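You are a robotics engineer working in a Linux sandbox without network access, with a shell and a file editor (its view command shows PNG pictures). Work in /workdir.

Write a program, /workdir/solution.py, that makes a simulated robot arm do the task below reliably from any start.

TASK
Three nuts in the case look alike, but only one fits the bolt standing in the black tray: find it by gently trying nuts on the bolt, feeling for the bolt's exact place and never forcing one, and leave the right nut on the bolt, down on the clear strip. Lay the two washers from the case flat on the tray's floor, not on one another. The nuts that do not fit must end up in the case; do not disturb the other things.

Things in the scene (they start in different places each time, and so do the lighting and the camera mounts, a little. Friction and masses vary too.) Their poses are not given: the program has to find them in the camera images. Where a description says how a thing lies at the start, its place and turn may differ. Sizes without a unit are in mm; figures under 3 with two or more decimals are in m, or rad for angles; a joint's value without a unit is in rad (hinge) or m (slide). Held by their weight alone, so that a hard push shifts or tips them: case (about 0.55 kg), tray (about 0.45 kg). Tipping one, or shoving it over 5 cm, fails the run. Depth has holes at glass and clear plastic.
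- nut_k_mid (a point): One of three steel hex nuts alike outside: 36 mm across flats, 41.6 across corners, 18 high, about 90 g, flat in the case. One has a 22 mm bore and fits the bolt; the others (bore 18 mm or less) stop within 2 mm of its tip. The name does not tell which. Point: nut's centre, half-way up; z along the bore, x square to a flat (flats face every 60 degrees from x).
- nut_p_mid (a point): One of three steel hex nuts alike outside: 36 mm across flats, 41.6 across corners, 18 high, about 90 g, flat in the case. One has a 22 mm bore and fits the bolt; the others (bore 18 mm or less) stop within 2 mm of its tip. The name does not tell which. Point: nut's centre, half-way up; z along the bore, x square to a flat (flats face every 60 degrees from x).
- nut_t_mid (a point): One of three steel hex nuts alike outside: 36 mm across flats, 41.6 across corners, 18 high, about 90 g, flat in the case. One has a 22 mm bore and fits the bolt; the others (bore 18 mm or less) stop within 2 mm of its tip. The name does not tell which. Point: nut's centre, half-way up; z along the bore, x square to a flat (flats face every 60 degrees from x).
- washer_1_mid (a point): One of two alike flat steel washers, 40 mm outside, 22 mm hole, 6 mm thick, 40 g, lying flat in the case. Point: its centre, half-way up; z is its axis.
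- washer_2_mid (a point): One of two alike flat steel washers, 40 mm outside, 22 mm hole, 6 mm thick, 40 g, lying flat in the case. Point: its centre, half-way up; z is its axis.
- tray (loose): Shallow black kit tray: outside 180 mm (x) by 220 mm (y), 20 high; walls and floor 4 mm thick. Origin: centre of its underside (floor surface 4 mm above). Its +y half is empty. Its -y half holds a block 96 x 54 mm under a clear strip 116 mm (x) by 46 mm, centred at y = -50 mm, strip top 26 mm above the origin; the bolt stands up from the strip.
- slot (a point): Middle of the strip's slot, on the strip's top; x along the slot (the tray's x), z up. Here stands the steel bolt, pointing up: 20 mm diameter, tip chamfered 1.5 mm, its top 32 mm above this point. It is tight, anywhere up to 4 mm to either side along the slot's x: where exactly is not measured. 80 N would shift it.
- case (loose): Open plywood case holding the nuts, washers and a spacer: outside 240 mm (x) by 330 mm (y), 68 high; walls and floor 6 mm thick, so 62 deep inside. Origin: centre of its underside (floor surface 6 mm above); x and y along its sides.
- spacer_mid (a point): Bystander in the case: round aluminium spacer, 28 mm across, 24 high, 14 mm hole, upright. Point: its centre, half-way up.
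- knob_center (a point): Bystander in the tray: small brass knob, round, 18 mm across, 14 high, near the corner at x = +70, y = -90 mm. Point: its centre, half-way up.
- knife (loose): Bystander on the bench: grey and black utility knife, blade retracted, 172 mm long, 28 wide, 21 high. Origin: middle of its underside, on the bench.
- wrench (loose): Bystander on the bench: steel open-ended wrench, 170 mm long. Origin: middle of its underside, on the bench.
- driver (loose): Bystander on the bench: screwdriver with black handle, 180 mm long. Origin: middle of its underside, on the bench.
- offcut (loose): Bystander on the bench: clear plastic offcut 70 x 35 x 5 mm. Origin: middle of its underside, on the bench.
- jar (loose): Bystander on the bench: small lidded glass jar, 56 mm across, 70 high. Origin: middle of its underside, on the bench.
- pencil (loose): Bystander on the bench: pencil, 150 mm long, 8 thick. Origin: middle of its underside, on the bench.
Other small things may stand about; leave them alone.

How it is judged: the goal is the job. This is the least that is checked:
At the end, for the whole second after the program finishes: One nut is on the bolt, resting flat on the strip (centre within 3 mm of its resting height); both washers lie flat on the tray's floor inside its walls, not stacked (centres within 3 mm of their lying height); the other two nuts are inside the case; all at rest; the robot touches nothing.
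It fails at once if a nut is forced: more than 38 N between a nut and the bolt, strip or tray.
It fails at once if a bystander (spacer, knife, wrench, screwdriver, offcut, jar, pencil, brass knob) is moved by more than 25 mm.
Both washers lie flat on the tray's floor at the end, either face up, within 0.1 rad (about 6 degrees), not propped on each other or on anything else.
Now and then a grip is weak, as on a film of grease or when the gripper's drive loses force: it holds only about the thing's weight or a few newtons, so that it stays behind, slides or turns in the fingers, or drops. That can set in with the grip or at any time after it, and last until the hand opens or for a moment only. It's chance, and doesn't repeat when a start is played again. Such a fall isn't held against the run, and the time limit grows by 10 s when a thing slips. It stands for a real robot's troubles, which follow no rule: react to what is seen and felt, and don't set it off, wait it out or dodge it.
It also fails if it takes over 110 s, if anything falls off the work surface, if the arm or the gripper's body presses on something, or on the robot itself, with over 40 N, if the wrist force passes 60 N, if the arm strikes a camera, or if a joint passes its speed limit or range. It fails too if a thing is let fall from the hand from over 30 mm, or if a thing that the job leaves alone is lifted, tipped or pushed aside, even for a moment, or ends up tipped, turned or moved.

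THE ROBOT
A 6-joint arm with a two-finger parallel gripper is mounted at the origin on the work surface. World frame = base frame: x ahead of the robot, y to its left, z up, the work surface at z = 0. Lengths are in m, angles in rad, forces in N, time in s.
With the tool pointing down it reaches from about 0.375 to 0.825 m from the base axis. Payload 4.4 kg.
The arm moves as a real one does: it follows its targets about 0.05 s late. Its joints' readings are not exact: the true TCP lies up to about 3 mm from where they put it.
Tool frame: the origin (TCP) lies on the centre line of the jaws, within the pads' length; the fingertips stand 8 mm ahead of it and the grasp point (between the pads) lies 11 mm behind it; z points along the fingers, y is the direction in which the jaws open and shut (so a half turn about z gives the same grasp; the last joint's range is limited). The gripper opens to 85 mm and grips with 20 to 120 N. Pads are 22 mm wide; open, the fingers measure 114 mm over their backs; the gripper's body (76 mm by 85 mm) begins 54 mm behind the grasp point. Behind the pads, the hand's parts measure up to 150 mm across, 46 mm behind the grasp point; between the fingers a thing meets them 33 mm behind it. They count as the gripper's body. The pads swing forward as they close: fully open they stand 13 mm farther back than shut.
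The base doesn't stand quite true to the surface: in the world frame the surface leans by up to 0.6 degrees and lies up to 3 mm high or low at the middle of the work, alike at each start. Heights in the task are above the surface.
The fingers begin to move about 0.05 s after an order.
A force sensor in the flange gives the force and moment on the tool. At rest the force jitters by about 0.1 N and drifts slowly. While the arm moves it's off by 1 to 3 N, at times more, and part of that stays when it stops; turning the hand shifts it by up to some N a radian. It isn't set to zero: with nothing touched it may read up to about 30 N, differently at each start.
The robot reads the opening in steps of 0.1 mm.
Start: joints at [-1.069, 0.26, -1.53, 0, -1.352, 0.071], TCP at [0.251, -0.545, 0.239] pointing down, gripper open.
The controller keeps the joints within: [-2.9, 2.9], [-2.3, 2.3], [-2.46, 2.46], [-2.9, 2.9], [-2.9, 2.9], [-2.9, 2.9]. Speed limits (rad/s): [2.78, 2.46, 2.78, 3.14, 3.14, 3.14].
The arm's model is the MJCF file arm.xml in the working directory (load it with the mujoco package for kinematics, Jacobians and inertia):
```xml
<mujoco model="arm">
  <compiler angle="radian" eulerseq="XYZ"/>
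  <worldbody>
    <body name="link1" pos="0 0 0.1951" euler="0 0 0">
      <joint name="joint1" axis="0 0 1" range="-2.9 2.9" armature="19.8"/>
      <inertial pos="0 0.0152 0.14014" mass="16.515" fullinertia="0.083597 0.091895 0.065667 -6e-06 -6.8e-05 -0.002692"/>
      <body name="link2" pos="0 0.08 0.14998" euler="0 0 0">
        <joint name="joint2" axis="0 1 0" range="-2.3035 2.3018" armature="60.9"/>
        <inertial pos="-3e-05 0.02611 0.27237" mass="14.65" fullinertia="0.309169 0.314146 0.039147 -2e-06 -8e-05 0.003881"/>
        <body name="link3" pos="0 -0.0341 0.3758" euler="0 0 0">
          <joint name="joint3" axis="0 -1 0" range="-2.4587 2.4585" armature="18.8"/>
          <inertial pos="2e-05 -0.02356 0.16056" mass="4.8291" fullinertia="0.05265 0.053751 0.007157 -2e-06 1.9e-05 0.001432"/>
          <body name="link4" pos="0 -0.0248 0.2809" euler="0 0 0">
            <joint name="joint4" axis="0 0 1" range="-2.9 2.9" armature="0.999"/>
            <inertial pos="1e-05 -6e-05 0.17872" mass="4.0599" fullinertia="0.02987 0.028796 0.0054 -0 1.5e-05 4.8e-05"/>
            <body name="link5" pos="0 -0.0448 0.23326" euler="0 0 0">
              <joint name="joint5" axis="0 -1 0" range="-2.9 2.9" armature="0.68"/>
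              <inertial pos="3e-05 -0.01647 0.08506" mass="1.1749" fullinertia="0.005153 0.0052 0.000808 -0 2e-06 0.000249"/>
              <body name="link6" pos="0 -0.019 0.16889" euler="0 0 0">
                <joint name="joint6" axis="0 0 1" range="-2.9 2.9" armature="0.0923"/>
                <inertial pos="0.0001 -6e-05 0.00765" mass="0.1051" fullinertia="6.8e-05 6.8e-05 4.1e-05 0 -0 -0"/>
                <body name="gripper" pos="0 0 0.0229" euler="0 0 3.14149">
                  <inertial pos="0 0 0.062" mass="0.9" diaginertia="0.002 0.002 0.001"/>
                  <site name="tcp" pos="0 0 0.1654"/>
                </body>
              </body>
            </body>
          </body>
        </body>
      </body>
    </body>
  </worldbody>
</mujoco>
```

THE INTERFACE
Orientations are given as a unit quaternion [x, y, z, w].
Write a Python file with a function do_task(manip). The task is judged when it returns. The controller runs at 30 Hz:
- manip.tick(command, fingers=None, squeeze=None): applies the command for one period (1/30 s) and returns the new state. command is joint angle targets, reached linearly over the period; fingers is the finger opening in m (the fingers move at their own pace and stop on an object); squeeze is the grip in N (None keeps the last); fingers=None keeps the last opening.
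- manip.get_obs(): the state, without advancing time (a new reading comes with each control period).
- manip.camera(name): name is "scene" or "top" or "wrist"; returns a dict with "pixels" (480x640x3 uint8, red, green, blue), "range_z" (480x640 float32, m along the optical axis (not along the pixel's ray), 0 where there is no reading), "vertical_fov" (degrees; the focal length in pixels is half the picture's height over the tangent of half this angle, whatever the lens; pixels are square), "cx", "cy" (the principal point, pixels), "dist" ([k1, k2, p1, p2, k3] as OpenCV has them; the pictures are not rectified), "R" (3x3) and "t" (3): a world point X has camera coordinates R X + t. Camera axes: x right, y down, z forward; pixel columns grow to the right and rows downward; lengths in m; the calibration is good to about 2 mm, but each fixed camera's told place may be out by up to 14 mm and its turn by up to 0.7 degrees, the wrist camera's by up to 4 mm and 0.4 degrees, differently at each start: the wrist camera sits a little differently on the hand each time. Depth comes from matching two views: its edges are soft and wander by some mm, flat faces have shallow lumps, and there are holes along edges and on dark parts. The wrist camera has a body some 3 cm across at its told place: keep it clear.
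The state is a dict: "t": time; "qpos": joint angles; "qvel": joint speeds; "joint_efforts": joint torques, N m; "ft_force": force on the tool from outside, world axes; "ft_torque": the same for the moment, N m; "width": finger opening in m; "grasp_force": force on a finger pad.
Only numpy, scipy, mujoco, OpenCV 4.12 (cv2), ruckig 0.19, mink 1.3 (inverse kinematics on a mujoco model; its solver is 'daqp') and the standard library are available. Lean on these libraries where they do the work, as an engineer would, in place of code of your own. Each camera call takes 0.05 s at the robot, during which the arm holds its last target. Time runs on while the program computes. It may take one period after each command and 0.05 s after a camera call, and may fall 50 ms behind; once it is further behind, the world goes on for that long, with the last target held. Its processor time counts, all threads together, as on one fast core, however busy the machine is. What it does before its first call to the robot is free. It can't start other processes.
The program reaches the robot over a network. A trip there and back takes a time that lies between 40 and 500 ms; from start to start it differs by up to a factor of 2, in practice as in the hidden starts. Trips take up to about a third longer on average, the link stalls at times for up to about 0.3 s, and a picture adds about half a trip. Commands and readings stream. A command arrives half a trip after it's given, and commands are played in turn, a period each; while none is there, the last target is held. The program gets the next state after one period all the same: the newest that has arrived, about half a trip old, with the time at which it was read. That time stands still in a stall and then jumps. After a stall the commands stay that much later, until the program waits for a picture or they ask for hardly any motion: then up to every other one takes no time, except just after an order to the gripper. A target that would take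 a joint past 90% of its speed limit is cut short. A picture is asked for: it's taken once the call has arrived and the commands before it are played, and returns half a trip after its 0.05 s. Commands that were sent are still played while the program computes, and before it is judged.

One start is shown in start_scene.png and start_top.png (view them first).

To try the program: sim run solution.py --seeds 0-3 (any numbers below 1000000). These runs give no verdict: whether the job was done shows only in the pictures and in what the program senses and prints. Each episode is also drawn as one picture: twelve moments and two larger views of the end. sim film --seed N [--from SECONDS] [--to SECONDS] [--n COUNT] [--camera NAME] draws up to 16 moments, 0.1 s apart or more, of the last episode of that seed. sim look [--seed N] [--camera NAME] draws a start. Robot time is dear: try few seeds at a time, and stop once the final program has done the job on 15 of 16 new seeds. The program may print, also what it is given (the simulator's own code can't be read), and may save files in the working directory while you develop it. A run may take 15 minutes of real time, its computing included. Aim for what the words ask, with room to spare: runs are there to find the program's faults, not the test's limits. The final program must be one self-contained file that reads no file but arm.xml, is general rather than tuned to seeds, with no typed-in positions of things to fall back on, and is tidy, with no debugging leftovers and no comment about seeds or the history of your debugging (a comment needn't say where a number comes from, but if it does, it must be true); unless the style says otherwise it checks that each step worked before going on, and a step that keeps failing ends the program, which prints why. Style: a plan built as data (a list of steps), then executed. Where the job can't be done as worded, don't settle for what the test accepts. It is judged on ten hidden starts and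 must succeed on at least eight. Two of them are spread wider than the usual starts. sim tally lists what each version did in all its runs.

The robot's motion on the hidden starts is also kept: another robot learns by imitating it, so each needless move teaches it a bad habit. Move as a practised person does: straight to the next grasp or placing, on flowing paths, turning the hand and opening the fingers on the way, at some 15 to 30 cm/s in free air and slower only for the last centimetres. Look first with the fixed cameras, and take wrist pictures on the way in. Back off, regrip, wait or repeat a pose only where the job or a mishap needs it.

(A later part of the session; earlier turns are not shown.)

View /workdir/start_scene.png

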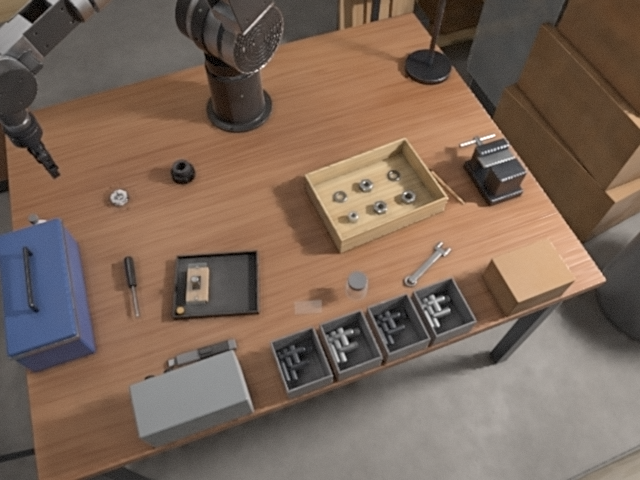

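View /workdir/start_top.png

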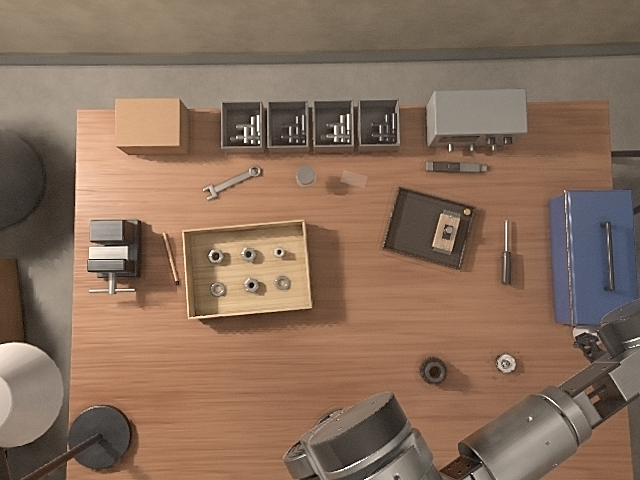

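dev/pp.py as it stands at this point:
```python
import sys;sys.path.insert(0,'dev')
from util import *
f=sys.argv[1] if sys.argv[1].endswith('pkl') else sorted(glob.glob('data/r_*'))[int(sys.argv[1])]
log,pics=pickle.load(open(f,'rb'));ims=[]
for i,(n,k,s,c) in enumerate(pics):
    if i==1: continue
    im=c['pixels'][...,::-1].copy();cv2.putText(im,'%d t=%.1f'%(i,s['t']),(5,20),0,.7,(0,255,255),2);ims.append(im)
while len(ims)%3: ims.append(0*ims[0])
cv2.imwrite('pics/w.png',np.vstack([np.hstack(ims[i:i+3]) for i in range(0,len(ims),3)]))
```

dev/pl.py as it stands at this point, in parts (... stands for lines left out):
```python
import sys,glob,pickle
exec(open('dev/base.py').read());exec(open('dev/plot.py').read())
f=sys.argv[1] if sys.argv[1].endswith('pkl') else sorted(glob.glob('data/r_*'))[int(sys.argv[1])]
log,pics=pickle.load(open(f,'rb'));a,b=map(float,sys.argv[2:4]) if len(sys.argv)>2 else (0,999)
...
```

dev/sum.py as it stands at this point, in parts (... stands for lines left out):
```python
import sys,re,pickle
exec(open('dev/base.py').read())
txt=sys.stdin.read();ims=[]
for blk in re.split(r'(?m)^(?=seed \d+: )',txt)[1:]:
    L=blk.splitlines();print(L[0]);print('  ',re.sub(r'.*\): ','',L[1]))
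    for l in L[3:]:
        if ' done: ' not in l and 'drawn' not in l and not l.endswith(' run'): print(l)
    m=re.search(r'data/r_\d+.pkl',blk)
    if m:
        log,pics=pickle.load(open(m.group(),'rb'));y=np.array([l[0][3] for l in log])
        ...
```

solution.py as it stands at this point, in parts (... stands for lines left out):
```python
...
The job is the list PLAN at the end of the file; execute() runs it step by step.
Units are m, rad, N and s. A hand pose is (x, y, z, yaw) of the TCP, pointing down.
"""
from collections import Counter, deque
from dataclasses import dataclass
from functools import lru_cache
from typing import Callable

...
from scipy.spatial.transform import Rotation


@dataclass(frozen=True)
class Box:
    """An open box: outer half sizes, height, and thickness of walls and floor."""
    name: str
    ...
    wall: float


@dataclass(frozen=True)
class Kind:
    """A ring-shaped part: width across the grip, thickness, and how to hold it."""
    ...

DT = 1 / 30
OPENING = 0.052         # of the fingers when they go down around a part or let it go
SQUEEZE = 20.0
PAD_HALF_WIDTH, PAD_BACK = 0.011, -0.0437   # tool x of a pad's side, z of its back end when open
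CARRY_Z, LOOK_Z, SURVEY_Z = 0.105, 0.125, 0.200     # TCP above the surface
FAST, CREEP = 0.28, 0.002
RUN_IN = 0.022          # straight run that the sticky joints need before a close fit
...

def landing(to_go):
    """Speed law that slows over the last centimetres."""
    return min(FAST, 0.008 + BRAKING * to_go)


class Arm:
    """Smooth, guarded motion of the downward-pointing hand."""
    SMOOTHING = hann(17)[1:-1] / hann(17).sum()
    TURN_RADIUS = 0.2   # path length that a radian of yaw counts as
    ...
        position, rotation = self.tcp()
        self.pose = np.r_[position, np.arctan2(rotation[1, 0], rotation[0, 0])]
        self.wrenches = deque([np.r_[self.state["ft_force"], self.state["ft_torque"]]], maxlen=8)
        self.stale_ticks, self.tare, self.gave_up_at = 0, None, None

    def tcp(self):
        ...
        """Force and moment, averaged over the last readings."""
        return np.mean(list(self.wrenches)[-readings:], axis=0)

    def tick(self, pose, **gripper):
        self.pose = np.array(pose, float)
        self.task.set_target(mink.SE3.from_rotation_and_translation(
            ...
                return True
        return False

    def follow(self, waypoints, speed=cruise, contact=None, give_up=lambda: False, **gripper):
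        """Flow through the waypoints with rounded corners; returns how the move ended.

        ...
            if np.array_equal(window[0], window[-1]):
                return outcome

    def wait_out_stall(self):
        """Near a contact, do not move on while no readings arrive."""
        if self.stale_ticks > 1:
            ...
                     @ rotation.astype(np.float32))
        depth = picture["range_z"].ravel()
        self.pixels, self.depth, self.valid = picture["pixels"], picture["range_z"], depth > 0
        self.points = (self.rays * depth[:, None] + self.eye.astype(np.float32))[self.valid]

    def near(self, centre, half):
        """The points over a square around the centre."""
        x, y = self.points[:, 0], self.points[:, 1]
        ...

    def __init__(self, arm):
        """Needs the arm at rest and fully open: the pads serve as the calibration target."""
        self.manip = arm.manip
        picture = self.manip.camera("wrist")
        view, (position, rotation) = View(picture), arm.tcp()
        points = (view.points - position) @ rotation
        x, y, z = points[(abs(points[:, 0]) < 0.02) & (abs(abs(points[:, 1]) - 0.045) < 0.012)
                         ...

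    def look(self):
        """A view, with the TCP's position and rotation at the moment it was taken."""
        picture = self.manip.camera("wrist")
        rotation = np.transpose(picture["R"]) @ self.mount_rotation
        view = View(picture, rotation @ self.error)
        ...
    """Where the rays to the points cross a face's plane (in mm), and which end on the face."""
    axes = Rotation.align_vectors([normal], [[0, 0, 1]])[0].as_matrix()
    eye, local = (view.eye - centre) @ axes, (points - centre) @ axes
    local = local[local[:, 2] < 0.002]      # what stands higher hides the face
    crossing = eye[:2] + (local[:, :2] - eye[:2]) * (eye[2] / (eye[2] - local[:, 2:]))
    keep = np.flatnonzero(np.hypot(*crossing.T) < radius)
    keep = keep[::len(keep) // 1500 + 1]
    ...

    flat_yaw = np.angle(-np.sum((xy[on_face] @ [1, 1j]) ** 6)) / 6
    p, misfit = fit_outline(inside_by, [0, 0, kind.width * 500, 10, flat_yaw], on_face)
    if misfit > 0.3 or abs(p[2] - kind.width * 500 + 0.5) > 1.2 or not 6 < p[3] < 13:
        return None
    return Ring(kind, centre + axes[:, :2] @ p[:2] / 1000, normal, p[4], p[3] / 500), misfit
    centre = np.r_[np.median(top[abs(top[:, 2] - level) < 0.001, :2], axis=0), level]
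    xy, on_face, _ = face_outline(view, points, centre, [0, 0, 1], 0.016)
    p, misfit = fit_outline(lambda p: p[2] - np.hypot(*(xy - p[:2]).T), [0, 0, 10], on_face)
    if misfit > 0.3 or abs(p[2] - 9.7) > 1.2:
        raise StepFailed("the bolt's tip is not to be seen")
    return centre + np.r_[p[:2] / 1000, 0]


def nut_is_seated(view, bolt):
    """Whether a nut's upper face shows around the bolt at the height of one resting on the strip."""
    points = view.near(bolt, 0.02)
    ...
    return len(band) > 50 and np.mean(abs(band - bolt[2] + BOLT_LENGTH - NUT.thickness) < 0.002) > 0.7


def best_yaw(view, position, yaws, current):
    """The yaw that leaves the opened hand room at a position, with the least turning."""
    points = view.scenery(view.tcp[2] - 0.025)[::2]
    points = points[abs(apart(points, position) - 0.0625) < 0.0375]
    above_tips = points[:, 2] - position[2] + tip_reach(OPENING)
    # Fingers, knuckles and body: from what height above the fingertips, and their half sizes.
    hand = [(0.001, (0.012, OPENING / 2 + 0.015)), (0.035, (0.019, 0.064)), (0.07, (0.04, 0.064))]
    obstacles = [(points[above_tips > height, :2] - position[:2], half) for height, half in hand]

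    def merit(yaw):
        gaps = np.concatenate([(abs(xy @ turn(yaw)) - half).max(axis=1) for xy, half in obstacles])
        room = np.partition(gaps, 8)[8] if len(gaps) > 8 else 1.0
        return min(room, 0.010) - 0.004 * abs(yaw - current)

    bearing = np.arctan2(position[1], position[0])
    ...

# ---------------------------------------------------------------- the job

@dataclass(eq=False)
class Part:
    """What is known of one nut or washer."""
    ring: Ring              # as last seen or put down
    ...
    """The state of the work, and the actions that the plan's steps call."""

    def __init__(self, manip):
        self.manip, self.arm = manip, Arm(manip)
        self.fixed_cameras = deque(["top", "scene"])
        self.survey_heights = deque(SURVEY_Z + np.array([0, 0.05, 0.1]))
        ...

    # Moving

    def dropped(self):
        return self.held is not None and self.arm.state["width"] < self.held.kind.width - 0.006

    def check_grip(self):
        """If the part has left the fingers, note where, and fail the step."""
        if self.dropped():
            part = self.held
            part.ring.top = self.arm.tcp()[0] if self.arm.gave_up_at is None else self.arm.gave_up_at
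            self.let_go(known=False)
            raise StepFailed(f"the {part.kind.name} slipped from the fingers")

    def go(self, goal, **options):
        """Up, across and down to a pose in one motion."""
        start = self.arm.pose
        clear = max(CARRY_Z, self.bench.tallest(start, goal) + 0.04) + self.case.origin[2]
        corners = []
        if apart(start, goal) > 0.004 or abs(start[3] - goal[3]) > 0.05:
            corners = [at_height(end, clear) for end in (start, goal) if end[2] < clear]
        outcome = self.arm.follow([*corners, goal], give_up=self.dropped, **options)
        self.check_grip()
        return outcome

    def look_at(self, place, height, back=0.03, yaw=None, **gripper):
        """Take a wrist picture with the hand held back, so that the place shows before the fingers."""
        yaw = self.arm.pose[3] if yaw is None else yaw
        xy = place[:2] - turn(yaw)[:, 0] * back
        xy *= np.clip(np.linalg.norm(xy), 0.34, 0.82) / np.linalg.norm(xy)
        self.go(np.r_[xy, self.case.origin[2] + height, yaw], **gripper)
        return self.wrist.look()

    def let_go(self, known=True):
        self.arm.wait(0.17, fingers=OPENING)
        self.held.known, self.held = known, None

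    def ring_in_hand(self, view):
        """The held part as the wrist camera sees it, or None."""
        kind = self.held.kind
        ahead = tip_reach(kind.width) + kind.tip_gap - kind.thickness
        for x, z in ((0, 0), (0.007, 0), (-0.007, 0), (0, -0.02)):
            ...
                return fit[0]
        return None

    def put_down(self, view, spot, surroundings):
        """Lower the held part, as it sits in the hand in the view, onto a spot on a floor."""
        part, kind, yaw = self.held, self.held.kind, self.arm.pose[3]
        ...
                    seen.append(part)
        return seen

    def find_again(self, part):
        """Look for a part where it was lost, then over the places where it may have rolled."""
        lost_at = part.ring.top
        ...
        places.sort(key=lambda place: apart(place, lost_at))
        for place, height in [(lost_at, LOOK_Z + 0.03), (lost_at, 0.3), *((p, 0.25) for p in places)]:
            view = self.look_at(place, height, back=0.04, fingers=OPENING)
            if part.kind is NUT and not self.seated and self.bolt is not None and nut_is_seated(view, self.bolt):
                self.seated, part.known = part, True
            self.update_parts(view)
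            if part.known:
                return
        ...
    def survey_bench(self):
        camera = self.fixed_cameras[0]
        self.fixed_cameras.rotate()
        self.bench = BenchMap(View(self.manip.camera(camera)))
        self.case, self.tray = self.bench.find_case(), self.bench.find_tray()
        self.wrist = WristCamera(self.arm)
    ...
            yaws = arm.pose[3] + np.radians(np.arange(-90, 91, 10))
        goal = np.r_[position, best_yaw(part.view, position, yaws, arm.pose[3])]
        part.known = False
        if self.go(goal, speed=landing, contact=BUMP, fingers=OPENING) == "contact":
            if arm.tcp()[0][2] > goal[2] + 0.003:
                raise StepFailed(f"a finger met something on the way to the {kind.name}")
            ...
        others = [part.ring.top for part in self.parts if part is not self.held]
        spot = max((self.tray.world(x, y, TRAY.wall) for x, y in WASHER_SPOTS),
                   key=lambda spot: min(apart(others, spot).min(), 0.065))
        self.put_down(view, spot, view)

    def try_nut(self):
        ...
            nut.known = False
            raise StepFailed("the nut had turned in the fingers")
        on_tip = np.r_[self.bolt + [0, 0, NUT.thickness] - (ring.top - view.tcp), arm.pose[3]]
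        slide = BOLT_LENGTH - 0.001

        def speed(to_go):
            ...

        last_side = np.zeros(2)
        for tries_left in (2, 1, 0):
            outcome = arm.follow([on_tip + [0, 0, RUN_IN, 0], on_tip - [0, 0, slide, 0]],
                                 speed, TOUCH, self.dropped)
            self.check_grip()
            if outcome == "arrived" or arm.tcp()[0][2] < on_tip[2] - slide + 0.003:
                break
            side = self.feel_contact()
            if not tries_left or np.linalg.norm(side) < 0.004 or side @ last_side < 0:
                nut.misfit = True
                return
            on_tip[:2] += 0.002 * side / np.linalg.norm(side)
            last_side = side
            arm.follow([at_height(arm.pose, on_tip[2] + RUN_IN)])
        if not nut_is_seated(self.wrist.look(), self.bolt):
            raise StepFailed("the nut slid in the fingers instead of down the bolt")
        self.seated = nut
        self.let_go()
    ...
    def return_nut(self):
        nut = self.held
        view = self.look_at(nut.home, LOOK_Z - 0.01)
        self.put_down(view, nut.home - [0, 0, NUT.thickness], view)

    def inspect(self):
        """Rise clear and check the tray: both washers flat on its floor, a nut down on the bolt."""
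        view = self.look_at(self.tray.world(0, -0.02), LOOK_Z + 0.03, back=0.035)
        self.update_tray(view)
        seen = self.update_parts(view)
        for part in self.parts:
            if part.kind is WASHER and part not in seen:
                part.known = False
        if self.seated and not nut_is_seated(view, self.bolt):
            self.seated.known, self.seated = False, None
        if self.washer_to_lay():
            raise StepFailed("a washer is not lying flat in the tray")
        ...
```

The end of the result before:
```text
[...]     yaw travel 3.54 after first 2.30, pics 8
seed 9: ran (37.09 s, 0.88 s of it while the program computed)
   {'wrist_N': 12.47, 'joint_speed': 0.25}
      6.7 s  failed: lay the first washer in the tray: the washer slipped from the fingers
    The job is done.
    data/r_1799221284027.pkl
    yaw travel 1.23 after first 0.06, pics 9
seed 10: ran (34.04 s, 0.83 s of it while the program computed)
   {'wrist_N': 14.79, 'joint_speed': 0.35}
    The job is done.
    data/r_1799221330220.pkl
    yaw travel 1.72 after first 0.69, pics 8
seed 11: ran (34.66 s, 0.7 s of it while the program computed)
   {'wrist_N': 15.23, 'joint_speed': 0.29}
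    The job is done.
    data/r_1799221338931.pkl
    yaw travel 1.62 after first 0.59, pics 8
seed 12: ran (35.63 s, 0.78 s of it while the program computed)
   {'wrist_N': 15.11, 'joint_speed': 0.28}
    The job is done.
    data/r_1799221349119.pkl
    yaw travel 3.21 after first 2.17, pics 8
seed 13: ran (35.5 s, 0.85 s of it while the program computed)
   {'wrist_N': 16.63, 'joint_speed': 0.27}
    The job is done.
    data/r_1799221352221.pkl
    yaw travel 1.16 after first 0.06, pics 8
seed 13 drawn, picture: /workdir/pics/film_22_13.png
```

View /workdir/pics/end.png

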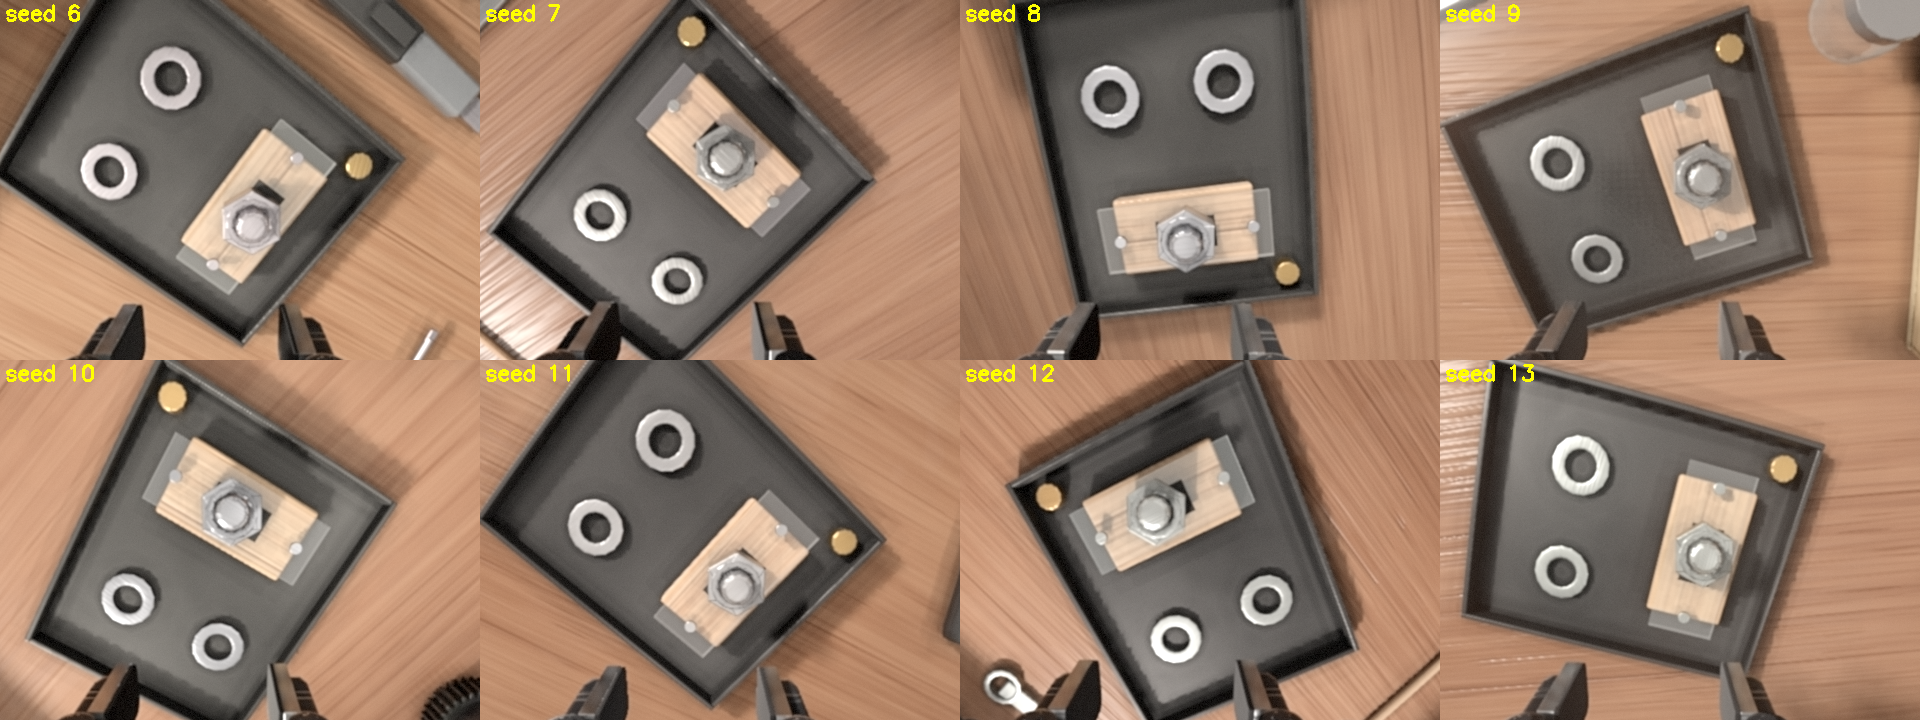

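```bash
cd /workdir; cat > dev/an.py <<'E'
import sys,re,pickle
exec(open('dev/base.py').read())
np.set_printoptions(precision=1,suppress=True,linewidth=220)
for blk in re.split(r'(?m)^(?=seed \d+: )',open(sys.argv[1]).read())[1:]:
    m=re.search(r'data/r_\d+.pkl',blk);log,pics=pickle.load(open(m.group(),'rb'));print(blk.split(':')[0])
    print('  grips',[(round(l[1]['t'],1),round(l[2]['fingers']*1e3),round(float(l[0][3]),2)) for l in log if 'fingers' in l[2]])
    g=np.array([l[1]['grasp_force'] for l in log]);w=np.array([l[1]['width'] for l in log]);cmd=[];c=1
    for l in log: c=l[2].get('fingers',c);cmd.append(c)
    for i in np.flatnonzero((g[1:]<12)&(g[:-1]>=12)&(np.array(cmd[1:])<.04)):
        print('  weak at',log[i][1]['t'],[(round(w[j]*1e3,1).item(),round(g[j],1).item(),round(fk(log[j][1]['qpos'])[0][2]*1e3)) for j in range(i-1,min(i+14,len(log)),2)])
    a,b=pics[-3][1],pics[-2][1];F=np.array([l[1]['ft_force'] for l in log[a:b]]);P=np.array([fk(l[1]['qpos'])[0] for l in log[a:b]]);X=log[b-1][0][:3]
    k=P[:,2]<X[2]+.033;F=F[k]-F[k][:5].mean(0);z=(P[:,2]<X[2]+.0315)&(P[:,2]>X[2]+.028)
    print('  insert: max|F|',abs(F).max(0),'lateral err in zone',np.round(abs(P[z,:2]-X[:2]).max(0)*1e3,1),'time',round(log[b-1][1]['t']-log[a][1]['t'],1))
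E
python dev/an.py dev/out1.txt; python dev/pp.py data/r_1799221266342.pkl
```

View /workdir/pics/w.png

```text
seed 6
  grips [(0.8, 52, -1.14), (4.6, 52, -0.03), (6.5, 28, -0.03), (11.1, 52, -0.03), (11.3, 52, -0.03), (14.0, 28, -0.03), (15.4, 52, -0.03), (15.6, 52, -0.03), (17.1, 52, -0.03), (18.8, 28, -0.03), (23.0, 52, -0.03), (23.1, 52, -0.03), (25.8, 24, 0.54), (34.0, 52, 0.54)]
  weak at 14.5583 [(38.0, 21.6, 15), (38.8, 5.8, 15), (38.8, 5.8, 15), (38.8, 5.8, 15), (38.8, 5.8, 15), (38.8, 0.0, 20), (28.9, 0.0, 23), (28.0, 0.0, 26)]
  insert: max|F| [1.  0.8 0.6] lateral err in zone [0.6 0.7] time 5.1
seed 7
  grips [(0.7, 52, -1.14), (3.4, 52, -0.1), (5.3, 28, -0.1), (10.1, 52, -0.1), (10.3, 52, -0.1), (13.6, 28, -0.1), (18.3, 52, -0.1), (18.5, 52, -0.1), (22.2, 24, -0.58), (30.8, 52, -0.58)]
  insert: max|F| [0.7 1.5 0.8] lateral err in zone [0.5 0.6] time 5.1
seed 8
  grips [(0.9, 52, -1.14), (4.6, 52, 0.1), (6.4, 28, 0.1), (10.9, 52, 0.1), (11.0, 52, 0.1), (13.7, 28, 0.98), (18.4, 52, 0.45), (18.5, 52, 0.45), (21.1, 24, 1.36), (29.3, 52, 1.36)]
  insert: max|F| [1.2 0.8 1.2] lateral err in zone [0.3 0.2] time 5.2
seed 9
  grips [(0.6, 52, -1.14), (3.4, 52, 0.03), (5.3, 28, 0.03), (6.6, 52, 0.03), (6.8, 52, 0.03), (7.9, 52, 0.03), (9.7, 28, 0.03), (14.5, 52, 0.03), (14.6, 52, 0.03), (18.3, 28, 0.03), (23.3, 52, 0.03), (23.4, 52, 0.03), (26.4, 24, -0.02), (34.2, 52, -0.02)]
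  weak at 5.8167 [(37.9, 20.7, 18), (38.4, 11.6, 18), (38.9, 1.1, 18), (38.9, 0.8, 20), (34.5, 0.0, 26), (28.2, 0.0, 37), (28.0, 0.0, 54), (28.0, 0.0, 68)]
  insert: max|F| [0.9 0.9 0.8] lateral err in zone [1.  0.4] time 5.1
seed 10
  grips [(0.7, 52, -1.14), (4.7, 52, -0.1), (6.7, 28, -0.1), (11.2, 52, -0.1), (11.3, 52, -0.1), (14.8, 28, -0.1), (19.7, 52, -0.1), (19.9, 52, -0.1), (22.9, 24, -0.79), (31.1, 52, -0.79)]
  insert: max|F| [1.6 2.3 1.4] lateral err in zone [0.7 0.3] time 5.2
seed 11
  grips [(0.6, 52, -1.14), (4.5, 52, -0.1), (6.5, 28, -0.1), (11.6, 52, -0.1), (11.8, 52, -0.1), (14.7, 28, -0.1), (19.3, 52, -0.1), (19.4, 52, -0.1), (23.0, 24, 0.48), (31.9, 52, 0.48)]
  insert: max|F| [0.7 0.8 1. ] lateral err in zone [0.5 0.3] time 5.1
seed 12
  grips [(0.7, 52, -1.14), (2.9, 52, -0.1), (4.9, 28, -0.1), (10.3, 52, -0.1), (10.4, 52, -0.1), (14.1, 28, -0.98), (19.1, 52, -0.98), (19.2, 52, -0.98), (23.5, 24, -2.28), (32.6, 52, -2.28)]
  insert: max|F| [0.9 2.3 0.7] lateral err in zone [0.2 0.1] time 5.2
seed 13
  grips [(0.7, 52, -1.14), (3.5, 52, -0.03), (5.3, 28, -0.03), (10.4, 52, -0.03), (10.6, 52, -0.03), (14.6, 28, -0.03), (20.0, 52, -0.03), (20.2, 52, -0.03), (24.1, 24, -0.09), (32.5, 52, -0.09)]
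  insert: max|F| [1.  0.7 0.6] lateral err in zone [0.4 0.6] time 5.1
```

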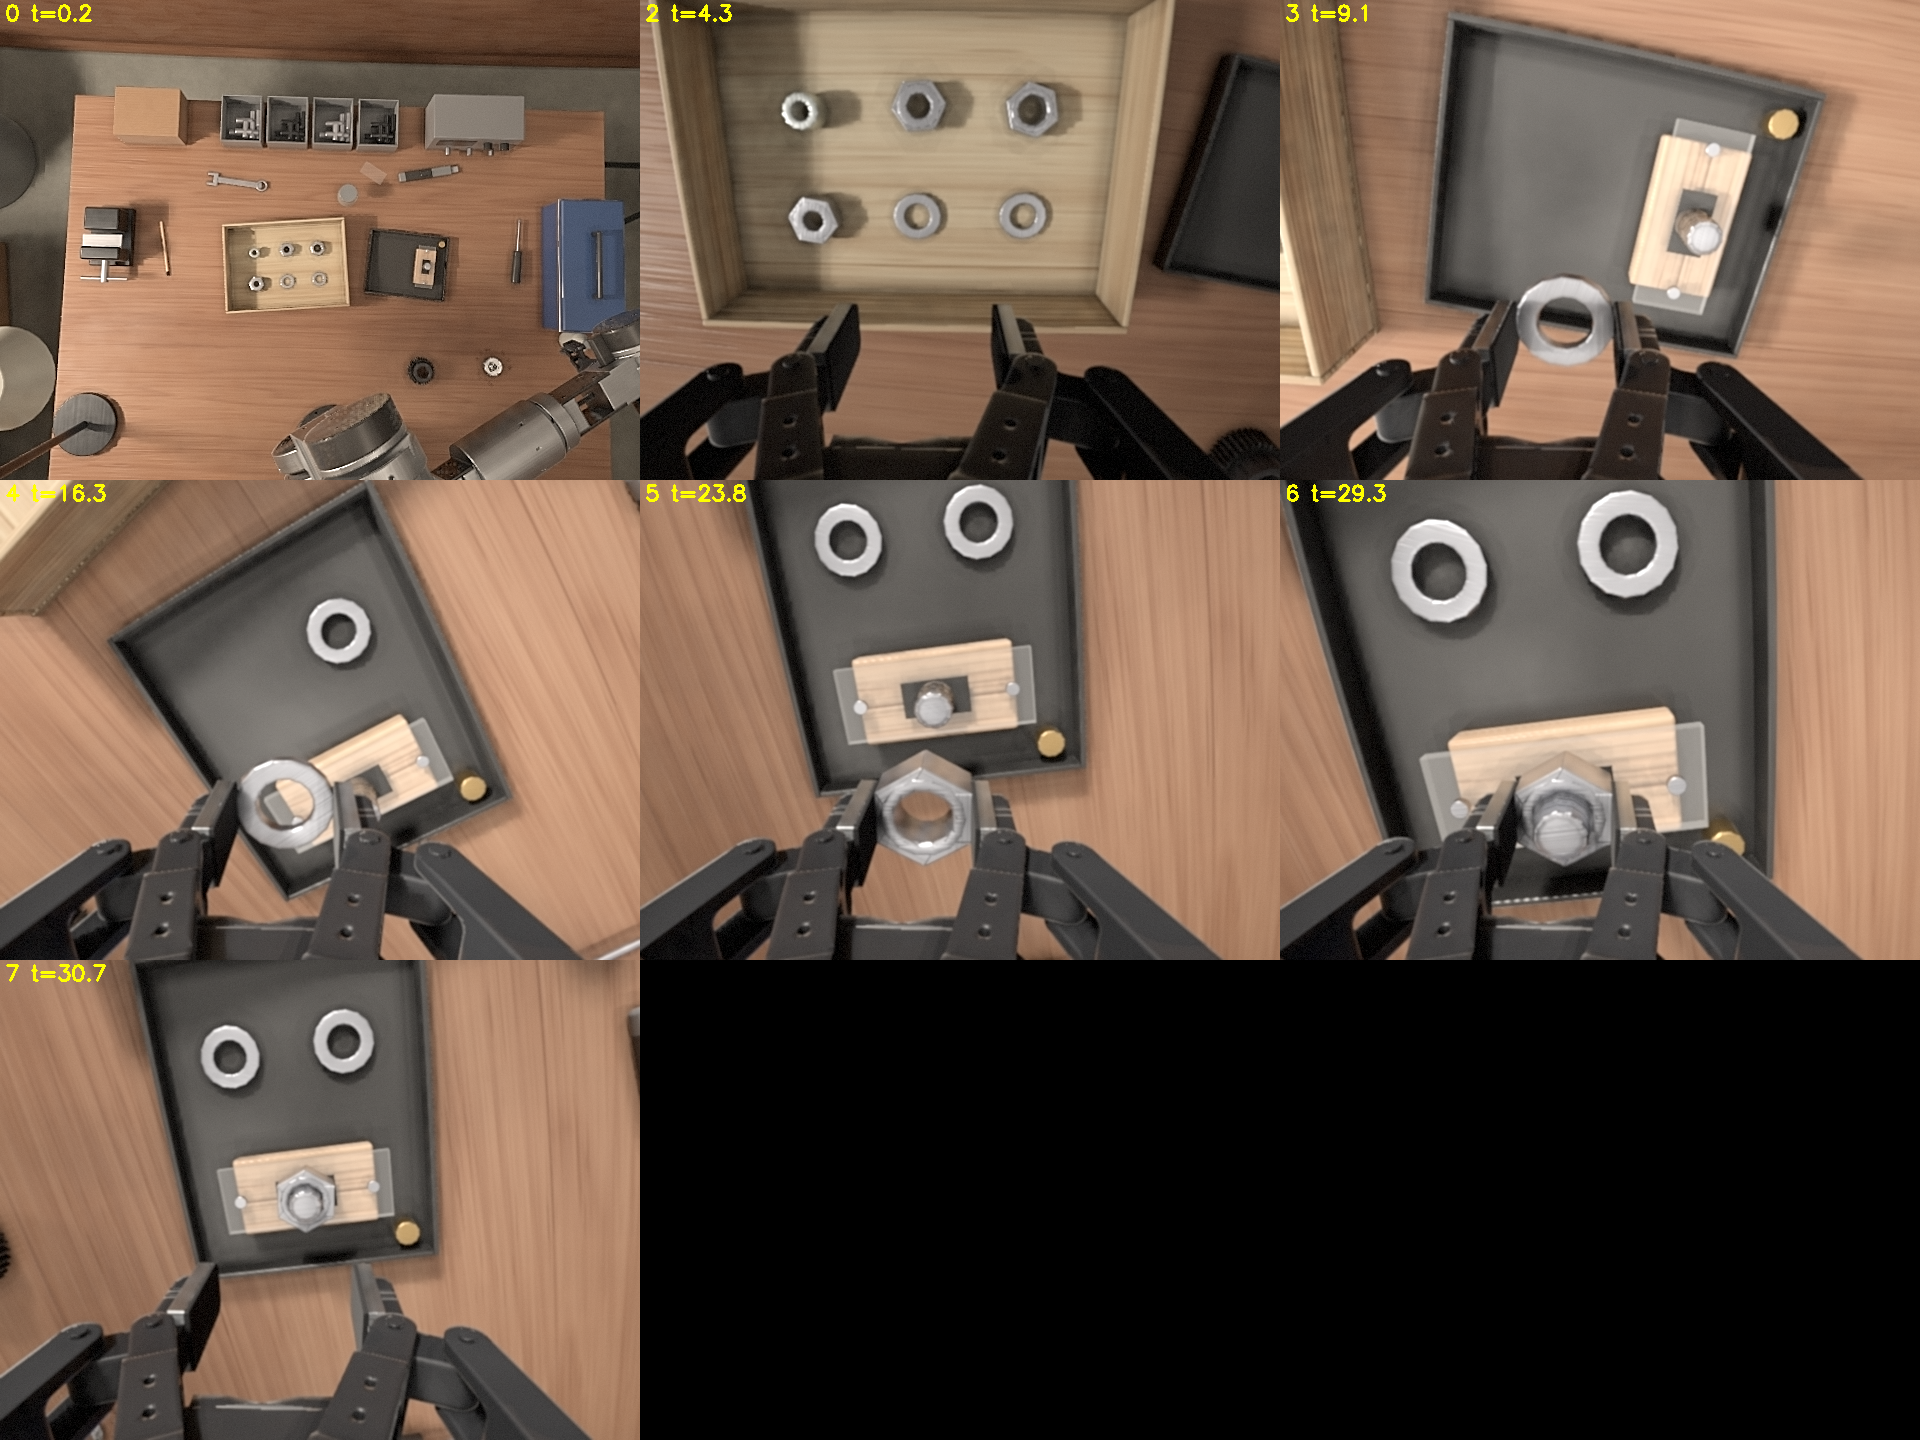

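```bash
cd /workdir; python - <<'E'
s=open('solution.py').read()
def rep(a,b):
    global s
    assert s.count(a)==1,a
    s=s.replace(a,b)
rep("from collections import Counter, deque\n","from collections import Counter, deque\nfrom contextlib import suppress\n")
rep("(0.035, (0.019, 0.064)), (0.07, (0.04, 0.064))]","(0.035, (0.019, 0.062)), (0.07, (0.04, 0.064))]")
rep("min(room, 0.010) - 0.004","min(room, 0.006) - 0.004")
rep("return min(FAST, 0.008 + BRAKING * to_go)","return min(FAST, 0.006 + BRAKING * to_go)")
rep('''class Arm:
''','''def groping(to_go):
    """Speed law for a landing whose height is not known."""
    return landing(max(to_go - 0.025, 0))


class Arm:
''')
a=s.index("    def follow(");b=s.index("    def wait_out_stall")
s=s[:a]+'''    def follow(self, waypoints, speed=cruise, contact=None, dropped=lambda: False, **gripper):
        """Flow through the waypoints with rounded corners; returns whether a contact stopped it.

        Once the motion is slow, a force change of over `contact` stops the hand at once.
        When dropped() comes true the fingers open, clear of the fallen part, and the hand brakes.
        """
        points = np.array([self.pose, *waypoints], float)
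        legs = np.diff(points, axis=0)
        lengths = np.maximum(np.linalg.norm(legs[:, :3], axis=1), abs(legs[:, 3]) * self.TURN_RADIUS)
        marks = np.r_[0, np.cumsum(lengths + 1e-9)]
        window = deque([points[0]] * len(self.SMOOTHING), maxlen=len(self.SMOOTHING))
        done, self.tare = 0.0, None
        while True:
            if self.dropped_at is None:
                done = min(marks[-1], done + speed(marks[-1] - done) * DT)
            window.append(np.array([np.interp(done, marks, axis) for axis in points.T]))
            self.tick(self.SMOOTHING @ np.array(window), **gripper)
            gripper = {}
            if contact and self.tare is None and speed(marks[-1] - done) < 0.04:
                self.tare = self.wrench()
            if self.tare is not None:
                self.wait_out_stall()
                if np.linalg.norm((self.wrench(1) - self.tare)[:3]) > contact:
                    self.halt()
                    return True
            if self.dropped_at is None and dropped():
                self.dropped_at, gripper = self.tcp()[0], {"fingers": OPENING}
                if self.tare is not None:
                    self.halt(**gripper)
                    return False
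            if np.array_equal(window[0], window[-1]):
                return False

    def halt(self, **gripper):
        """Stop a slow descent where the readings last showed the hand."""
        self.tick(at_height(self.pose, max(self.pose[2], self.tcp()[0][2])), **gripper)

'''+s[b:]
rep("self.stale_ticks, self.tare, self.gave_up_at = 0, None, None","self.stale_ticks, self.tare, self.dropped_at = 0, None, None")
rep('''        self.points = (self.rays * depth[:, None] + self.eye.astype(np.float32))[self.valid]
''','''        self.points = (self.rays * depth[:, None] + self.eye.astype(np.float32))[self.valid]
        self.blank_rays = self.rays[~self.valid]
''')
rep('''    local = local[local[:, 2] < 0.002]      # what stands higher hides the face
''','''    local = np.r_[local[local[:, 2] < 0.002],       # what stands higher hides the face
                  eye + view.blank_rays @ axes]     # no reading, as on the strip: not the face
''')
rep("    if misfit > 0.3 or abs(p[2] - kind.width * 500 + 0.5)","    if misfit > 0.33 or abs(p[2] - kind.width * 500 + 0.5)")
rep("    if misfit > 0.3 or abs(p[2] - 9.7)","    if misfit > 0.33 or abs(p[2] - 9.7)")
rep('''        self.manip = arm.manip
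        picture = self.manip.camera("wrist")
''','''        self.arm = arm
        picture = arm.picture("wrist")
''')
rep('''        picture = self.manip.camera("wrist")
        rotation =''','''        picture = self.arm.picture("wrist")
        rotation =''')
rep("View(self.manip.camera(camera))","View(self.arm.picture(camera))")
rep("self.manip, self.arm = manip, Arm(manip)","self.arm = Arm(manip)")
rep('''    def tick(self, pose, **gripper):''','''    def picture(self, camera):
        picture = self.manip.camera(camera)
        self.state = self.manip.get_obs()
        return picture

    def tick(self, pose, **gripper):''')
a=s.index("def nut_is_seated");b=s.index("def best_yaw")
s=s[:a]+'''def band_heights(view, centre):
    """Heights seen, below the hand, where the face of a ring around this centre would be."""
    points = view.near(centre, 0.02)
    return points[(abs(apart(points, centre) - 0.0145) < 0.002) & (points[:, 2] < centre[2] + 0.014), 2]


def nut_is_seated(view, bolt):
    """Whether a nut's upper face shows around the bolt at the height of one resting on the strip."""
    face = bolt - [0, 0, BOLT_LENGTH - NUT.thickness]
    on_face = abs(band_heights(view, face) - face[2]) < 0.0025
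    return len(on_face) > 50 and on_face.mean() > 0.7


def is_vacant(view, top):
    """Whether the view shows only lower things where a ring's upper face was."""
    lower = band_heights(view, top) < top[2] - 0.004
    return len(lower) > 100 and lower.mean() > 0.5


'''+s[b:]
a=s.index("    def dropped(self)");b=s.index("    def let_go")
s=s[:a]+'''    def dropped(self):
        return self.held is not None and self.arm.state["width"] < self.held.kind.width - 0.0045

    def check_grip(self):
        """If the part has left the fingers, note where, and fail the step."""
        arm, part = self.arm, self.held
        if arm.dropped_at is not None or self.dropped():
            part.ring.top = arm.tcp()[0] if arm.dropped_at is None else arm.dropped_at
            arm.dropped_at = None
            self.let_go(known=False)
            raise StepFailed(f"the {part.kind.name} slipped from the fingers")

    def follow(self, waypoints, speed=cruise, contact=None, **gripper):
        touched = self.arm.follow(waypoints, speed, contact, self.dropped, **gripper)
        self.check_grip()
        return touched

    def go(self, goal, **options):
        """Up, across and down to a pose in one motion; returns whether a contact stopped it."""
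        start = self.arm.pose
        clear = max(CARRY_Z, self.bench.tallest(start, goal) + 0.04) + self.case.origin[2]
        corners = []
        if apart(start, goal) > 0.004 or abs(start[3] - goal[3]) > 0.05:
            corners = [at_height(end, clear) for end in (start, goal) if end[2] < clear]
        return self.follow([*corners, goal], **options)

    def look_at(self, place, height, back=0.03, yaw=None, **gripper):
        """Take a wrist picture with the hand held back, so that the place shows before the fingers."""
        yaw = self.arm.pose[3] if yaw is None else yaw
        xy = place[:2] - turn(yaw)[:, 0] * back
        xy *= np.clip(np.linalg.norm(xy), 0.34, 0.82) / np.linalg.norm(xy)
        self.go(np.r_[xy, self.case.origin[2] + height, yaw], **gripper)
        view = self.wrist.look()
        self.check_grip()
        return view

'''+s[b:]
a=s.index("    def put_down");b=s.index("    def find_again")
s=s[:a]+'''    def put_down(self, view, spot):
        """Lower the held part, as the view shows it in the hand, onto a spot on a floor."""
        part, kind, yaw = self.held, self.held.kind, self.arm.pose[3]
        ring = self.ring_in_hand(view)
        hang = max(tip_reach(kind.width), view.tcp[2] - ring.underside if ring else 0)
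        position = spot + [0, 0, hang + SET_DOWN_GAP]
        new_yaw = best_yaw(view, position, yaw + np.radians(np.arange(-90, 91, 15)), yaw)
        if ring:
            position[:2] -= turn(new_yaw - yaw) @ (ring.top - view.tcp)[:2]
        self.go(np.r_[position, new_yaw], speed=landing if ring else groping, contact=BUMP)
        if self.arm.pose[2] > position[2] + 0.025:
            raise StepFailed(f"something is in the way of the {kind.name}")
        part.ring = Ring(kind, spot + [0, 0, kind.thickness], np.array([0, 0, 1.0]),
                         ring.flat_yaw + new_yaw - yaw if ring else 0.0, part.ring.bore)
        part.view = view
        self.let_go(known=ring is not None and ring.tilt < 0.2)

    # Keeping track of things

    def update_tray(self, view):
        self.tray = self.tray.refined(view)
        self.bolt = self.tray.world(0, SLOT_Y, STRIP_TOP + BOLT_LENGTH)

    def update_parts(self, view):
        """Match the rings in a view to the parts; returns the parts that were seen.

        A part that is still in place claims its ring first; the rest go to the missing parts.
        """
        rings, seen = find_rings(view, view.tcp[2] - 0.02), []

        def claim(part, within):
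            alike = [ring for ring in rings if ring.kind is part.kind]
            ring = min(alike, key=lambda ring: apart(ring.top, part.ring.top), default=None)
            if ring and apart(ring.top, part.ring.top) < within:
                rings.remove(ring)
                part.ring, part.view, part.known = ring, view, True
                seen.append(part)

        loose = [part for part in self.parts if part not in (self.held, self.seated)]
        for part in loose:
            if part.known:
                claim(part, 0.025)
                part.known = part in seen or not is_vacant(view, part.ring.top)
        for part in loose:
            if not part.known:
                claim(part, np.inf)
        return seen

'''+s[b:]
rep('''@dataclass
class Ring:''','''@dataclass(eq=False)
class Ring:''')
rep('''            if part.kind is NUT and not self.seated and self.bolt is not None and nut_is_seated(view, self.bolt):
                self.seated, part.known = part, True
''','''            if self.tray.outside(place) < 0.03:
                with suppress(StepFailed):
                    self.update_tray(view)
            if part.kind is NUT and not self.seated and self.nut_is_seated(view):
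                self.seated, part.known = part, True
''')
rep('''    def find_again(self, part):''','''    def nut_is_seated(self, view):
        """Whether a nut's upper face shows around the bolt at the height of one on the strip."""
        try:
            self.bolt = find_bolt_tip(view, self.bolt)
        except StepFailed:
            return False
        face = self.bolt - [0, 0, BOLT_LENGTH - NUT.thickness]
        on_face = abs(band_heights(view, face) - face[2]) < 0.0025
        return len(on_face) > 50 and on_face.mean() > 0.7

    def find_again(self, part):''')
a=s.index("def nut_is_seated(view, bolt)");b=s.index("def is_vacant")
s=s[:a]+s[b:]
rep('''        if self.go(goal, speed=landing, contact=BUMP, fingers=OPENING) == "contact":''','''        if self.go(goal, speed=landing, contact=BUMP, fingers=OPENING):''')
rep("self.put_down(view, spot, view)","self.put_down(view, spot)")
rep("NUT.thickness], view)","NUT.thickness])")
rep('''            outcome = arm.follow([on_tip + [0, 0, RUN_IN, 0], on_tip - [0, 0, slide, 0]],
                                 speed, TOUCH, self.dropped)
            self.check_grip()
            if outcome == "arrived" or arm.tcp()[0][2] < on_tip[2] - slide + 0.003:
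                break
''','''            self.follow([on_tip + [0, 0, RUN_IN, 0], on_tip - [0, 0, slide, 0]], speed, TOUCH)
            if arm.pose[2] < on_tip[2] - 0.004:
                break
''')
rep("            arm.follow([at_height(arm.pose, on_tip[2] + RUN_IN)])","            self.follow([at_height(arm.pose, on_tip[2] + RUN_IN)])")
rep('''        if not nut_is_seated(self.wrist.look(), self.bolt):
            raise StepFailed("the nut slid in the fingers instead of down the bolt")''','''        if not self.nut_is_seated(self.wrist.look()):
            raise StepFailed("the nut did not come down to the strip")''')
rep("not nut_is_seated(view, self.bolt):\n            self.seated.known","not self.nut_is_seated(view):\n            self.seated.known")
rep("slide = BOLT_LENGTH - 0.001","slide = BOLT_LENGTH - SET_DOWN_GAP")
rep("SQUEEZE = 20.0\n","SQUEEZE = 20.0\nSET_DOWN_GAP = 0.0012   # a part is let go this far above where it will rest\n")
rep("self.look_at(self.tray.world(0, -0.02), LOOK_Z + 0.03, back=0.035)","self.look_at(self.tray.origin, LOOK_Z + 0.04, back=0.045)")
open('solution.py','w').write(s)
E
cat > dev/replay.py <<'E'
# perception on all recorded wrist pictures
exec(open('solution.py').read())
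import glob,pickle,time,sys,re
np.set_printoptions(precision=1,suppress=True,linewidth=200)
class Fake:
    def get_obs(s): return s.st
    def camera(s,n): return s.pic
for f in re.findall(r'data/r_\d+.pkl',open(sys.argv[1]).read()):
    log,pics=pickle.load(open(f,'rb'));m=Fake();m.st=pics[1][2];j=Job(m);m.pic=pics[1][3];j.wrist=WristCamera(j.arm)
    b=BenchMap(View(pics[0][3]));j.case,j.tray=b.find_case(),b.find_tray();print(f,j.wrist.error*1e3)
    for n,k,s,c in pics[2:]:
        m.pic=c;v=j.wrist.look();t=time.time();out=[(r.kind.name[0],round(r.bore*1e3,1).item(),round(r.tilt,2).item()) for r in find_rings(v,v.tcp[2]-.02)];t=time.time()-t
        if j.tray.outside(v.tcp)<.02:
            try: j.update_tray(v)
            except StepFailed as e: out.append(str(e))
            try: out+=[find_bolt_tip(v,j.bolt)*1e3]
            except StepFailed as e: out.append(str(e))
            out+=[j.nut_is_seated(v)]
        if s['width']<.045:
            j.held=Part(Ring(NUT if s['width']<.0367 else WASHER,0,0,0,0),v,0);r=j.ring_in_hand(v)
            out+=['held',r and ((r.top-v.tcp)@v.tool*1e3,round(r.tilt,3).item())]
        print('   %.2f'%t,*out)
E
OMP_NUM_THREADS=1 python dev/replay.py dev/out1.txt
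```

```text
data/r_1799221282543.pkl [-0.3 -1.8  2.4]
   0.14 ('n', 22.4, 0.01) ('n', 17.3, 0.01) ('w', 22.5, 0.0) ('w', 22.2, 0.02) ('n', 18.8, 0.01)
   0.04 [ 620.6 -245.5   62.4] False held (array([ 2.6, -0. ,  1.8]), 0.005)
   0.12 ('n', 16.1, 0.01) ('n', 22.2, 0.01) ('w', 22.1, 0.01) ('n', 18.3, 0.01)
   0.07 ('w', 21.7, 0.01) [ 620.7 -245.6   62.2] False held (array([2.2, 0.1, 1.9]), 0.009)
   0.09 ('w', 22.2, 0.01) ('w', 21.8, 0.01) [ 620.4 -246.1   62.7] False held (array([ 0. ,  0. , -6.1]), 0.01)
   0.11 ('w', 21.8, 0.0) ('w', 21.7, 0.01) [ 621.2 -246.    62.8] True held (array([-0.4, -0.3, -6.1]), 0.011)
   0.09 ('w', 22.3, 0.0) ('w', 22.5, 0.0) [ 620.2 -245.4   62.6] True
data/r_1799221268189.pkl [-0.2  0.5  0.1]
   0.17 ('n', 18.8, 0.01) ('w', 22.0, 0.02) ('n', 22.3, 0.01) ('w', 22.0, 0.01) ('n', 17.4, 0.01)
   0.05 [573.9 214.9  58.3] False held (array([2.5, 0.1, 1.4]), 0.008)
   0.08 ('w', 22.2, 0.02) [573.7 214.5  58.1] False held (array([2.5, 0. , 1.7]), 0.005)
   0.07 ('w', 21.8, 0.01) [573.7 214.8  58.4] False held (array([ 2.5,  0.2, -7.6]), 0.01)
   0.04 [574.4 214.2  58.7] True held (array([ 2.2, -0.1, -7.6]), 0.006)
   0.10 ('w', 21.8, 0.01) ('w', 22.6, 0.02) [573.  215.6  58.2] True
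data/r_1799221266342.pkl [0.5 0.9 0.2]
   0.17 ('n', 16.7, 0.02) ('w', 22.2, 0.01) ('w', 23.2, 0.01) ('n', 19.3, 0.02) ('n', 22.3, 0.01)
   0.05 [ 490.3 -240.    62.8] False held (array([2. , 0.4, 1.8]), 0.008)
   0.08 ('w', 22.3, 0.01) the bolt's tip is not to be seen False held (array([0.6, 0.3, 2.1]), 0.009)
   0.09 ('w', 22.1, 0.02) ('w', 22.3, 0.01) [ 490.7 -240.    62.9] False held (array([ 0.2,  0.3, -6.6]), 0.015)
   0.10 ('w', 21.7, 0.01) ('w', 22.1, 0.01) [ 490.6 -239.4   62.9] True held (array([ 0.1,  0.1, -6.6]), 0.015)
   0.10 ('w', 21.8, 0.01) ('w', 22.0, 0.0) [ 490.9 -239.6   63. ] True
data/r_1799221284027.pkl [-0.3 -2.2  0.5]
   0.16 ('n', 17.9, 0.02) ('w', 22.5, 0.02) ('n', 22.0, 0.01) ('w', 22.0, 0.01) ('n', 19.0, 0.01)
   0.16 ('n', 16.9, 0.01) ('w', 22.6, 0.01) ('n', 21.9, 0.01) ('w', 22.4, 0.01) ('n', 18.2, 0.01)
   0.05 [618.  178.   59.1] False held (array([0.6, 0.2, 2.4]), 0.01)
   0.07 ('w', 22.0, 0.01) [618.1 178.   59.1] False held (array([0.8, 0.1, 1.5]), 0.01)
   0.07 ('w', 22.1, 0.01) [618.2 178.1  59.2] False held (array([ 0.8, -0.1, -6.6]), 0.007)
   0.06 ('w', 21.4, 0.01) [618.5 177.5  59.1] True held (array([ 0.3, -0.2, -6.6]), 0.007)
   0.09 ('w', 21.7, 0.01) ('w', 21.8, 0.02) [617.9 178.3  59.2] True
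data/r_1799221330220.pkl [ 2.1  1.9 -2.4]
   0.17 ('w', 22.7, 0.01) ('n', 17.0, 0.01) ('n', 19.0, 0.01) ('n', 22.3, 0.01) ('w', 21.9, 0.0)
   0.05 [ 466.5 -216.6   61.9] False held (array([1.7, 0.2, 1.3]), 0.006)
   0.08 ('w', 22.1, 0.0) [ 466.3 -216.5   61.8] False held (array([2.6, 0.1, 2.1]), 0.007)
   0.08 ('w', 21.0, 0.01) [ 466.4 -216.9   62.5] False held (array([ 2.8,  0.1, -7.2]), 0.018)
   0.05 [ 466.5 -218.1   62.5] True held (array([ 2.5, -0. , -7.2]), 0.013)
   0.11 ('w', 21.6, 0.01) ('w', 22.4, 0.01) [ 466.6 -215.9   62.2] True
data/r_1799221338931.pkl [ 2.8 -1.5 -2. ]
   0.18 ('n', 18.4, 0.02) ('n', 17.8, 0.01) ('w', 22.6, 0.0) ('w', 22.1, 0.01) ('n', 22.5, 0.02)
   0.05 [ 418.9 -272.6   63.8] False held (array([2.9, 0.4, 2. ]), 0.012)
   0.09 ('w', 21.6, 0.01) [ 419.2 -272.3   63.8] False held (array([2.9, 0.3, 1.9]), 0.018)
   0.11 ('w', 22.2, 0.02) ('w', 22.2, 0.02) [ 419.3 -272.8   63.7] False held (array([ 3.4,  0.4, -7.1]), 0.021)
   0.11 ('w', 21.2, 0.01) ('w', 21.9, 0.01) [ 420.  -272.4   63.4] True held (array([ 2.9,  0.1, -7. ]), 0.008)
   0.10 ('w', 22.0, 0.0) ('w', 22.2, 0.01) [ 419.5 -272.3   63.9] True
data/r_1799221349119.pkl [-1.7 -0.3  1.8]
   0.21 ('n', 22.5, 0.01) ('n', 17.2, 0.02) ('n', 19.0, 0.01) ('w', 22.1, 0.0) ('w', 22.4, 0.01)
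   0.05 [560.5 251.3  57.8] False held (array([2.5, 0.1, 2.1]), 0.005)
   0.08 ('w', 22.8, 0.01) [560.4 250.6  57.9] False held (array([2. , 0.2, 2.8]), 0.005)
   0.08 ('w', 21.7, 0.01) [560.1 250.7  58.2] False held (array([ 1.7,  0.1, -6.7]), 0.01)
   0.04 [559.7 250.1  58.5] True held (array([ 1.5, -0.1, -6.8]), 0.008)
   0.11 ('w', 22.3, 0.01) ('w', 22.4, 0.01) [560.1 250.8  58.4] True
data/r_1799221352221.pkl [-0.3 -2.5  1.3]
   0.20 ('n', 19.1, 0.01) ('n', 22.3, 0.02) ('w', 22.6, 0.01) ('w', 21.8, 0.01) ('n', 17.7, 0.01)
   0.05 [411.1 283.3  58.6] False held (array([1. , 0.4, 2.3]), 0.012)
   0.09 ('w', 21.4, 0.01) [410.8 283.1  58.4] False held (array([0.8, 0.3, 3. ]), 0.009)
   0.10 ('w', 22.2, 0.02) ('w', 21.9, 0.01) [410.7 282.5  58.4] False held (array([ 0.7,  0.1, -6.8]), 0.012)
   0.12 ('w', 21.7, 0.01) ('w', 21.5, 0.01) [411.5 282.6  58.2] True held (array([ 0.3, -0.1, -6.9]), 0.007)
   0.13 ('w', 22.4, 0.0) ('w', 21.9, 0.01) [410.5 282.8  58.2] True
```

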